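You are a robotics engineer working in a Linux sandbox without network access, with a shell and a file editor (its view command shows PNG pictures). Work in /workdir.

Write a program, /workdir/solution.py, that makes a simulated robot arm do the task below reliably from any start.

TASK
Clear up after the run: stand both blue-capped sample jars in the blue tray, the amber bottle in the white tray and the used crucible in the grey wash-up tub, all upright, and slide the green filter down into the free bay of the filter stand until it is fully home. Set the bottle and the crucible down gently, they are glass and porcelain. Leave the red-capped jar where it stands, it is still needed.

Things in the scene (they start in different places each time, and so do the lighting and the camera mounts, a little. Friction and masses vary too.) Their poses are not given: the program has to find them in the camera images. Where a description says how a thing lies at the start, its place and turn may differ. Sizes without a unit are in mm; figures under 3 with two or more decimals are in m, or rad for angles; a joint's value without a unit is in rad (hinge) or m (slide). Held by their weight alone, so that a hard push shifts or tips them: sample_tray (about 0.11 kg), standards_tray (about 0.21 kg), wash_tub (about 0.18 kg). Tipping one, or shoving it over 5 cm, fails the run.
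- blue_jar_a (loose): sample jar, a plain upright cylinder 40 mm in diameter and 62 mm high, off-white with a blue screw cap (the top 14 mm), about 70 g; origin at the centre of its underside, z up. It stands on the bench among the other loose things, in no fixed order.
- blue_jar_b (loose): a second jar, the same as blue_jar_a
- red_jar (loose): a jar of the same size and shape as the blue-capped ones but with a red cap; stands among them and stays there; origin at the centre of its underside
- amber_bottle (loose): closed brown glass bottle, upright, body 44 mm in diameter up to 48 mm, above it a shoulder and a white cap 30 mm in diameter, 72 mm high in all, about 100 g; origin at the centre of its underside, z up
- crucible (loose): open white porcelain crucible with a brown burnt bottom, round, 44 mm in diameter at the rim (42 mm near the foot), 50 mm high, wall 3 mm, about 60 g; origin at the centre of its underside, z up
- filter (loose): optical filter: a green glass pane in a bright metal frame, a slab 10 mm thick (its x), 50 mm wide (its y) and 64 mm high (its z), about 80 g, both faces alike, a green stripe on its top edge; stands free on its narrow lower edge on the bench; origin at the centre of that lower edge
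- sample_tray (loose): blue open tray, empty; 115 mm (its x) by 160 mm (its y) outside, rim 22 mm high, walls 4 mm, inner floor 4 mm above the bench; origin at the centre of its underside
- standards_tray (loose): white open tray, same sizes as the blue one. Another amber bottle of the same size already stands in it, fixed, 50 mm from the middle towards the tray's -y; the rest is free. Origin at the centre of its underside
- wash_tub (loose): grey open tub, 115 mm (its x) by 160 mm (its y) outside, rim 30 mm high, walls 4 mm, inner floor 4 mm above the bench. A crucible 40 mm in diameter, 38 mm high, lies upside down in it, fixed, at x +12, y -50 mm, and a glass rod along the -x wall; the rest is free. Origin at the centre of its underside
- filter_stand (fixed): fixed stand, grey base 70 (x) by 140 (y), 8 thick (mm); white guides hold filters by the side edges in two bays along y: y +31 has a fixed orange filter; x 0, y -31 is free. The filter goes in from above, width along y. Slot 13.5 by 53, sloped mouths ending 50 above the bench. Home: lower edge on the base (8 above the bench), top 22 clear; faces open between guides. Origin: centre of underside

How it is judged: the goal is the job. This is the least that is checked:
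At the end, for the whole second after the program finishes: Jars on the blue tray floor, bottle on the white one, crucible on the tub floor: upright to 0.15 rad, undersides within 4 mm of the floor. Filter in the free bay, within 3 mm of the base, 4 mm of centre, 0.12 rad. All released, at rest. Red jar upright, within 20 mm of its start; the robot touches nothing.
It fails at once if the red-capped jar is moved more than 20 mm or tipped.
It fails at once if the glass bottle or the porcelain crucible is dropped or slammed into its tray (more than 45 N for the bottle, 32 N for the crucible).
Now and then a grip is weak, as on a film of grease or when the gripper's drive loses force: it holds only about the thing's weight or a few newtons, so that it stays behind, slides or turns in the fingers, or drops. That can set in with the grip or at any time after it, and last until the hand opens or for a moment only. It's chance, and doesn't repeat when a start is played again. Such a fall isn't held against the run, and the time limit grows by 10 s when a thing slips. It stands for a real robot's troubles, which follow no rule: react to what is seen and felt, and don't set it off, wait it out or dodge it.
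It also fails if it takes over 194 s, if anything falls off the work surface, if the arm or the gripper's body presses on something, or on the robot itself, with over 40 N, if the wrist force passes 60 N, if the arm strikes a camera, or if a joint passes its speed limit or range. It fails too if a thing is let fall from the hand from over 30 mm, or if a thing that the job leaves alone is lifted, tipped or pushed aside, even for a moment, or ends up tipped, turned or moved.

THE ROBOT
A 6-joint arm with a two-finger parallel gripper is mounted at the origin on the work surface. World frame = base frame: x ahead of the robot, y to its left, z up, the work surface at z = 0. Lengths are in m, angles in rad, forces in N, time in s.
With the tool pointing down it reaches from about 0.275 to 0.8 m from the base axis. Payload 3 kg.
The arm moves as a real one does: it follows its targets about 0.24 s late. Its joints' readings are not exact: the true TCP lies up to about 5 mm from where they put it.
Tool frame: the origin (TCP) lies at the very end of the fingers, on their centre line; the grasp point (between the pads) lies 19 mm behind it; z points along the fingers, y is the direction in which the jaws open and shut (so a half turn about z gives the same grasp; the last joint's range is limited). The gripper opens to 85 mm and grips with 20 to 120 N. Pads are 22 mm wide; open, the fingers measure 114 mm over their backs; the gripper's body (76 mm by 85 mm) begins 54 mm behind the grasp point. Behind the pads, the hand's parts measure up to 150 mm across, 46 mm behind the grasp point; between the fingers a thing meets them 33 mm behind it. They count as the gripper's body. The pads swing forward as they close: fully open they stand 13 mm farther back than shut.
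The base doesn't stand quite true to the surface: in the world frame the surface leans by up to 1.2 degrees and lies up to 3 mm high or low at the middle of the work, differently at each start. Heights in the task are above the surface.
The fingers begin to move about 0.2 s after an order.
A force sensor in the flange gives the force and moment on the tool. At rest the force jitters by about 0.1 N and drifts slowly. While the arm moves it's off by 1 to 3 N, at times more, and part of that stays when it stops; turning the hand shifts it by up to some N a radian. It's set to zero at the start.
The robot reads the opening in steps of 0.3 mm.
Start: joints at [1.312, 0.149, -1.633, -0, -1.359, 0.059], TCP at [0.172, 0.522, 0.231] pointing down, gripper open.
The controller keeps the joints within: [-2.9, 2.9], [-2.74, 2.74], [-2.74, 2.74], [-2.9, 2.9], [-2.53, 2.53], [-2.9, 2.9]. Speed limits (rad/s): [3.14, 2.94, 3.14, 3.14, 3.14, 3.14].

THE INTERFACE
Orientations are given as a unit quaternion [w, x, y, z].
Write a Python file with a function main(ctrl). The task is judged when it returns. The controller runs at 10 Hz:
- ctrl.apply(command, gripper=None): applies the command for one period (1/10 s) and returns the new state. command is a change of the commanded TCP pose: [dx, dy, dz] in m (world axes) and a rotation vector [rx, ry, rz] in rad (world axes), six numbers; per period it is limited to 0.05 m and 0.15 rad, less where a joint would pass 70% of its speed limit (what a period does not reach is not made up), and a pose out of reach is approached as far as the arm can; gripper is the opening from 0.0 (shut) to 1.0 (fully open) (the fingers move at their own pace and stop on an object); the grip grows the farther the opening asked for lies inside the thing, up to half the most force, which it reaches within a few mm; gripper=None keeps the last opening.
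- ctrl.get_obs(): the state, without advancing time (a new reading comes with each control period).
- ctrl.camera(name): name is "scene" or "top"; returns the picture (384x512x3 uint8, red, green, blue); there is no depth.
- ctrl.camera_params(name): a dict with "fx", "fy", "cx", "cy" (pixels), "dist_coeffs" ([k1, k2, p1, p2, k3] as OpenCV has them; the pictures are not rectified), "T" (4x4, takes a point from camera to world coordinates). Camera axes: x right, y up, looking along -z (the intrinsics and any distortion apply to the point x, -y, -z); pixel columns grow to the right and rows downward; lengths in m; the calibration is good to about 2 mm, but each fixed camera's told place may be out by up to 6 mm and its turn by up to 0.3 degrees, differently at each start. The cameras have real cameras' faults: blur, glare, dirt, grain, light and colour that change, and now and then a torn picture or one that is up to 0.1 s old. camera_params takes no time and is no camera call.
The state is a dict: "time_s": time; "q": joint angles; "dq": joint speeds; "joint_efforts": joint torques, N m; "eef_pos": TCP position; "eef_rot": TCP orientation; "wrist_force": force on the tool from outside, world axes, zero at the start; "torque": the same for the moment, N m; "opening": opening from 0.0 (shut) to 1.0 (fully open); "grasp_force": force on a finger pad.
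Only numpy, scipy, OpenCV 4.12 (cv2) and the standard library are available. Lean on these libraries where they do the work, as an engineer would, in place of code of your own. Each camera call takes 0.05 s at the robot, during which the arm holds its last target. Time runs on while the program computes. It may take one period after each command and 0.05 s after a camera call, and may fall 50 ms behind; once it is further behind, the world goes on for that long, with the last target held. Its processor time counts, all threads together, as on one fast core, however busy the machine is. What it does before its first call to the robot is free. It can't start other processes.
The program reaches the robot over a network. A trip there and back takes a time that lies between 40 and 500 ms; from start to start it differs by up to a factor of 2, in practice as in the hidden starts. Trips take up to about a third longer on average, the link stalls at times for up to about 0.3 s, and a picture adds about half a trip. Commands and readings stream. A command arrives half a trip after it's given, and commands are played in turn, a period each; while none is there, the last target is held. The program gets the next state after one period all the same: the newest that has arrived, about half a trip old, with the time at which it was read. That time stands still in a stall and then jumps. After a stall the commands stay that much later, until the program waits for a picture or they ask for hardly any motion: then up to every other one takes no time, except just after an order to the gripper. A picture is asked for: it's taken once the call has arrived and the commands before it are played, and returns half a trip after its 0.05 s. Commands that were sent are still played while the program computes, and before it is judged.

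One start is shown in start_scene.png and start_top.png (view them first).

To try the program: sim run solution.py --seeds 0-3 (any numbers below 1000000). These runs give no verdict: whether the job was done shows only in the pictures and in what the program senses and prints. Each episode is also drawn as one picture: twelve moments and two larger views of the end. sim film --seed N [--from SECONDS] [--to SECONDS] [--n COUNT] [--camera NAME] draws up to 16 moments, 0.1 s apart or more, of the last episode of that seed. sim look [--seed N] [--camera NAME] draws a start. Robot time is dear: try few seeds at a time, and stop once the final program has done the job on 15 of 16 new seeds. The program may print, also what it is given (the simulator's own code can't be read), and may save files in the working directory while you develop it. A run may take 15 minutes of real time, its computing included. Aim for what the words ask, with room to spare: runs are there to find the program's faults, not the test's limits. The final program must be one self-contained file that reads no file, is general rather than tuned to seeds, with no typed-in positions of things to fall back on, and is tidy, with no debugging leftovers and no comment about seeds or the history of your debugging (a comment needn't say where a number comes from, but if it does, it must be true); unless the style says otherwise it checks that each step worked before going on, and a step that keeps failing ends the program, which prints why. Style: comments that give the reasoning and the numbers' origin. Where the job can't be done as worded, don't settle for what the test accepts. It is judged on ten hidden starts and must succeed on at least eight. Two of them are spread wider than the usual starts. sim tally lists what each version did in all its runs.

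View /workdir/start_scene.png

View /workdir/start_top.png

```bash
cd /workdir; ls -la; sim --help; sim run --help; sim look --help; sim film --help; nproc; python3 -c "import cv2,scipy,numpy;print(cv2.__version__,scipy.__version__,numpy.__version__)"
```

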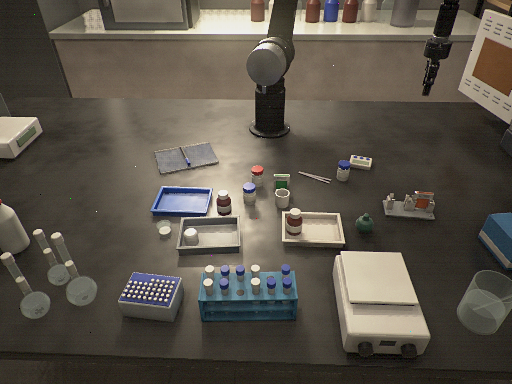

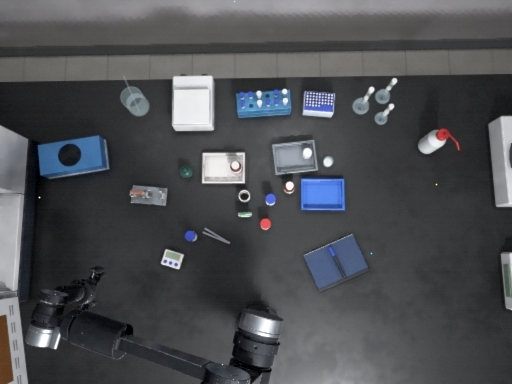

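```text
total 572
drwxr-xr-x  3 agent agent   4096 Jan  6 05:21 .
drwxr-xr-x 23 root  root    4096 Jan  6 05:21 ..
drwxr-xr-x  2 agent agent   4096 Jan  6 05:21 pics
-rw-r--r--  1 agent agent 332384 Jan  1  1970 start_scene.png
-rw-r--r--  1 agent agent 235391 Jan  1  1970 start_top.png
usage: sim [-h] {run,look,film,tally} ...

positional arguments:
  {run,look,film,tally}

options:
  -h, --help            show this help message and exit
usage: sim run [-h] [--seeds SEEDS] [--film] program

positional arguments:
  program

options:
  -h, --help     show this help message and exit
  --seeds SEEDS
  --film
usage: sim look [-h] [--seed SEED] [--camera CAMERA]

options:
  -h, --help       show this help message and exit
  --seed SEED
  --camera CAMERA
usage: sim film [-h] [--seed SEED] [--from START] [--to STOP] [--n N]
                [--camera CAMERA]

options:
  -h, --help       show this help message and exit
  --seed SEED
  --from START
  --to STOP
  --n N
  --camera CAMERA
4
4.12.0 1.16.1 2.3.5
```

```bash
cd /workdir; mkdir -p data; cat > grab.py <<'E'
import numpy as np, pickle, time, os
def main(ctrl):
    np.set_printoptions(precision=4,suppress=True)
    d={'obs':ctrl.get_obs()}
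    for c in ('scene','top'):
        d[c+'_p']=ctrl.camera_params(c)
        d[c]=[ctrl.camera(c) for i in range(4)]
    print(d['obs'],d['scene_p'],d['top_p'],ctrl.get_obs()['time_s'])
    pickle.dump(d,open('data/g_%d.pkl'%int(time.time()*1000),'wb'))
E
time sim run grab.py --seeds 0-1; ls data pics; sim look --seed 2; sim tally
```

```text
seed 0: ran (2.91 s)
  peaks (forces smoothed over 0.04 s; joint_speed as a share of its limit): {'wrist_N': 0.03, 'joint_speed': 0.0}
  printed:
    {'time_s': 0.0, 'q': array([ 1.3119,  0.1496, -1.6335,  0.0001, -1.3595,  0.0588]), 'dq': array([ 0.0017, -0.001 , -0.0033, -0.0006, -0.0019,  0.0001]), 'joint_efforts': array([ -0.0316, -25.5608,  25.2318,  -0.7061,  -0.0343,   0.0056]), 'eef_pos': array([0.1718, 0.5223, 0.2308]), 'eef_rot': array([ 0.0003,  0.8101,  0.5863, -0.0004]), 'wrist_force': array([0., 0., 0.]), 'torque': array([-0.0001, -0.0009,  0.0006]), 'grasp_force': 0.0, 'opening': 1.0002927400468384} {'fx': 368.5973333333333, 'fy': 368.70933333333335, 'cx': 257.532, 'cy': 191.94266666666667, 'dist_coeffs': array([0., 0., 0., 0., 0.]), 'T': array([[-0.0484, -0.6356,  0.7705,  1.3505],
           [ 0.9987, -0.0444,  0.0261,  0.0225],
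           [ 0.0176,  0.7707,  0.6369,  0.745 ],
           [ 0.    ,  0.    ,  0.    ,  1.    ]])} {'fx': 428.84, 'fy': 428.84, 'cx': 255.5, 'cy': 191.5, 'dist_coeffs': array([0., 0., 0., 0., 0.]), 'T': array([[-0.0073,  0.9882, -0.1529,  0.2515],
           [-0.9999, -0.0088, -0.0092, -0.0374],
           [-0.0104,  0.1528,  0.9882,  1.6594],
           [ 0.    ,  0.    ,  0.    ,  1.    ]])} 1.5583
seed 1: ran (2.81 s)
  peaks (forces smoothed over 0.04 s; joint_speed as a share of its limit): {'wrist_N': 0.02, 'joint_speed': 0.0}
  printed:
    {'time_s': 0.0, 'q': array([ 1.3119,  0.1496, -1.6335,  0.0001, -1.3595,  0.0589]), 'dq': array([-0.0007,  0.0007, -0.0026, -0.0001,  0.0045,  0.0026]), 'joint_efforts': array([ -0.4198, -34.4096,  20.1716,  -0.7338,   0.0164,   0.0131]), 'eef_pos': array([0.1718, 0.5222, 0.2307]), 'eef_rot': array([ 0.0003,  0.8101,  0.5863, -0.0004]), 'wrist_force': array([0., 0., 0.]), 'torque': array([0.0106, 0.007 , 0.004 ]), 'grasp_force': 0.0, 'opening': 1.0002927400468384} {'fx': 368.5973333333333, 'fy': 368.70933333333335, 'cx': 257.532, 'cy': 191.94266666666667, 'dist_coeffs': array([0., 0., 0., 0., 0.]), 'T': array([[-0.0148, -0.606 ,  0.7953,  1.365 ],
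           [ 0.9999, -0.0134,  0.0084,  0.0079],
           [ 0.0056,  0.7953,  0.6061,  0.6909],
           [ 0.    ,  0.    ,  0.    ,  1.    ]])} {'fx': 428.84, 'fy': 428.84, 'cx': 255.5, 'cy': 191.5, 'dist_coeffs': array([0., 0., 0., 0., 0.]), 'T': array([[-0.0203,  0.9897, -0.1417,  0.2604],
           [-0.9998, -0.0205,  0.0002, -0.0069],
           [-0.0027,  0.1416,  0.9899,  1.6826],
           [ 0.    ,  0.    ,  0.    ,  1.    ]])} 1.4667
2 run
data:
g_1799212926913.pkl
g_1799212927003.pkl

pics:
picture: /workdir/pics/look_1.png
version 1, grab.py: 2 runs, on seeds 0-1; peak wrist force 0 N, highest fall 0 mm, largest shift of a thing to be left alone 0 mm
The program as it stands hasn't run.

real	0m4.303s
user	0m0.018s
sys	0m0.007s
```

```bash
cd /workdir; cat > show.py <<'E'
import pickle,glob,cv2,numpy as np,sys
for i,f in enumerate(sorted(glob.glob('data/g_*.pkl'))):
    d=pickle.load(open(f,'rb'))
    for c in ('scene','top'):
        im=np.mean(d[c],0).astype(np.uint8)[:,:,::-1]
        cr=im[125:275,120:460] if c=='scene' else im[115:285,90:390]
        cv2.imwrite(f'pics/z_{i}_{c}.png',cv2.resize(cr,None,fx=5,fy=5,interpolation=cv2.INTER_CUBIC))
E
python3 show.py; python3 -c "
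import cv2;print(cv2.imread('/workdir/pics/look_1.png').shape)"; ls pics
```

View /workdir/pics/look_1.png

View /workdir/pics/z_0_scene.png

View /workdir/pics/z_0_top.png

```text
(384, 512, 3)
look_1.png
z_0_scene.png
z_0_top.png
z_1_scene.png
z_1_top.png
```

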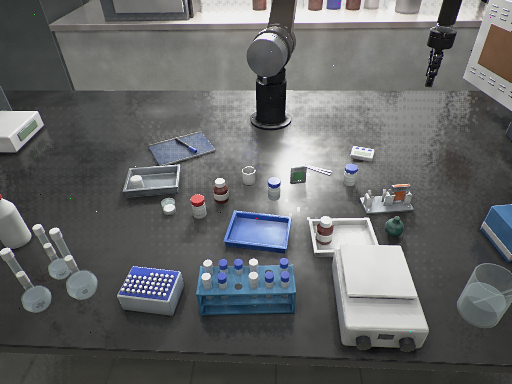

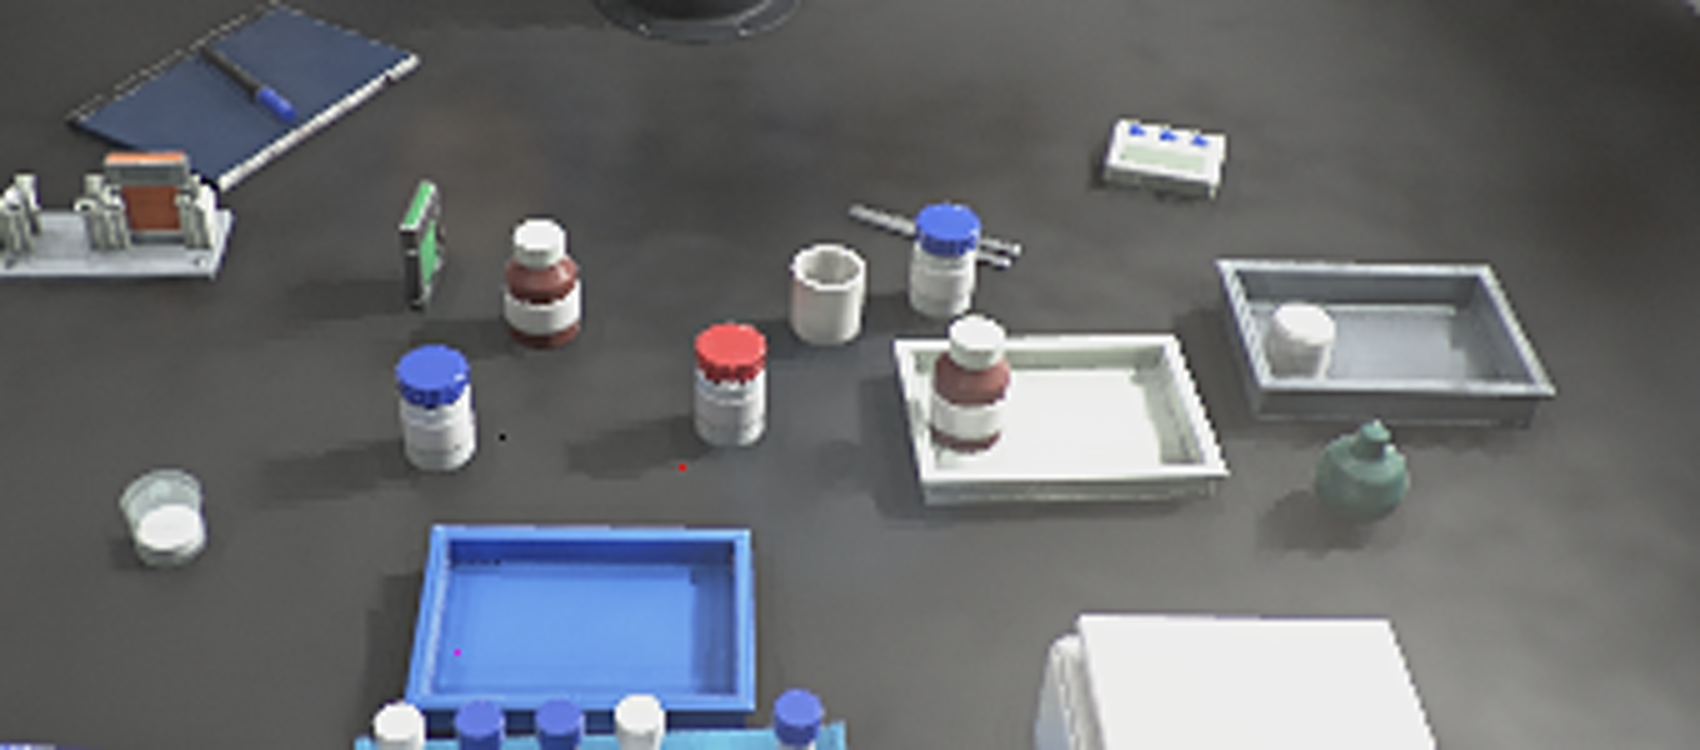

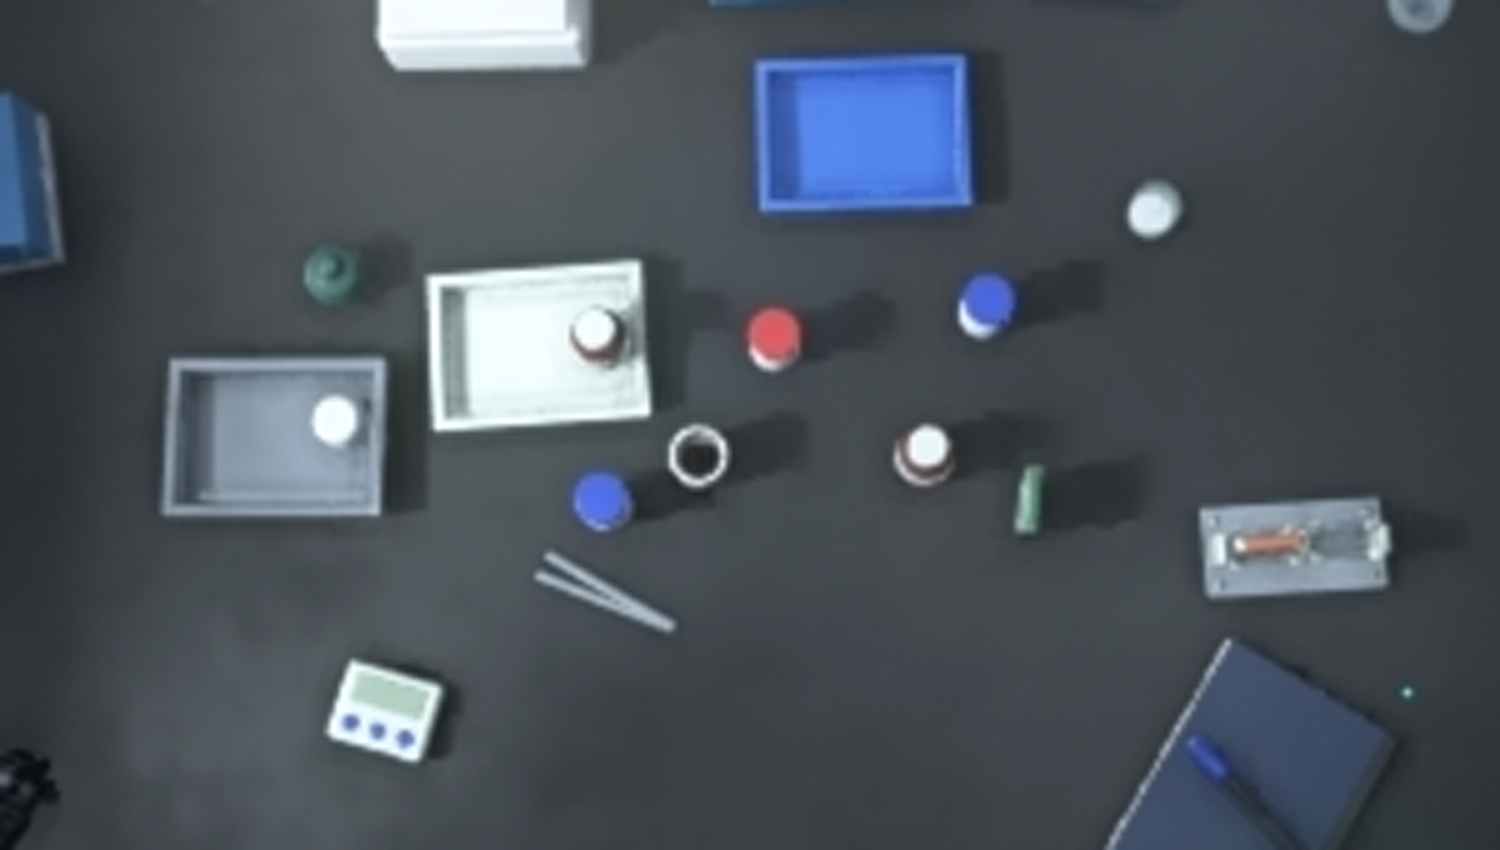

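```bash
cd /workdir; sed -i '/print(d/d' grab.py; sim run grab.py --seeds 2-23 | grep -v peaks | tr '\n' ' '; cat > mont.py <<'E'
import pickle,glob,cv2,numpy as np,sys
fs=sorted(glob.glob('data/g_*.pkl'))
for c in ('scene','top'):
  L=[]
  for i,f in enumerate(fs):
    d=pickle.load(open(f,'rb'))
    im=np.median(d[c],0).astype(np.uint8)[:,:,::-1]
    cr=im[110:290,60:470] if c=='scene' else im[100:300,80:420]
    cr=cv2.resize(cr,None,fx=1.6,fy=1.6,interpolation=cv2.INTER_CUBIC)
    cv2.putText(cr,str(i),(5,20),0,.7,(0,255,255),2);L.append(cr)
  for k in range(2):
    cv2.imwrite(f'pics/m_{c}{k}.png',np.vstack([np.hstack(L[k*12+r*3:k*12+r*3+3]) for r in range(4)]))
E
python3 mont.py
```

View /workdir/pics/m_top0.png

View /workdir/pics/m_top1.png

View /workdir/pics/m_scene0.png

View /workdir/pics/m_scene1.png

```text
seed 2: ran (2.72 s) seed 3: ran (3.03 s) seed 4: ran (3.24 s) seed 5: ran (3.1 s) seed 6: ran (3.05 s) seed 7: ran (2.89 s) seed 8: ran (3.03 s) seed 9: ran (3.23 s) seed 10: ran (3.39 s) seed 11: ran (2.75 s) seed 12: ran (2.88 s) seed 13: ran (2.84 s) seed 14: ran (3.26 s) seed 15: ran (2.67 s) seed 16: ran (2.9 s) seed 17: ran (2.79 s) seed 18: ran (3.08 s) seed 19: ran (3.04 s) seed 20: ran (2.89 s) seed 21: ran (2.67 s) seed 22: ran (3.17 s) seed 23: ran (2.88 s) 22 run
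```

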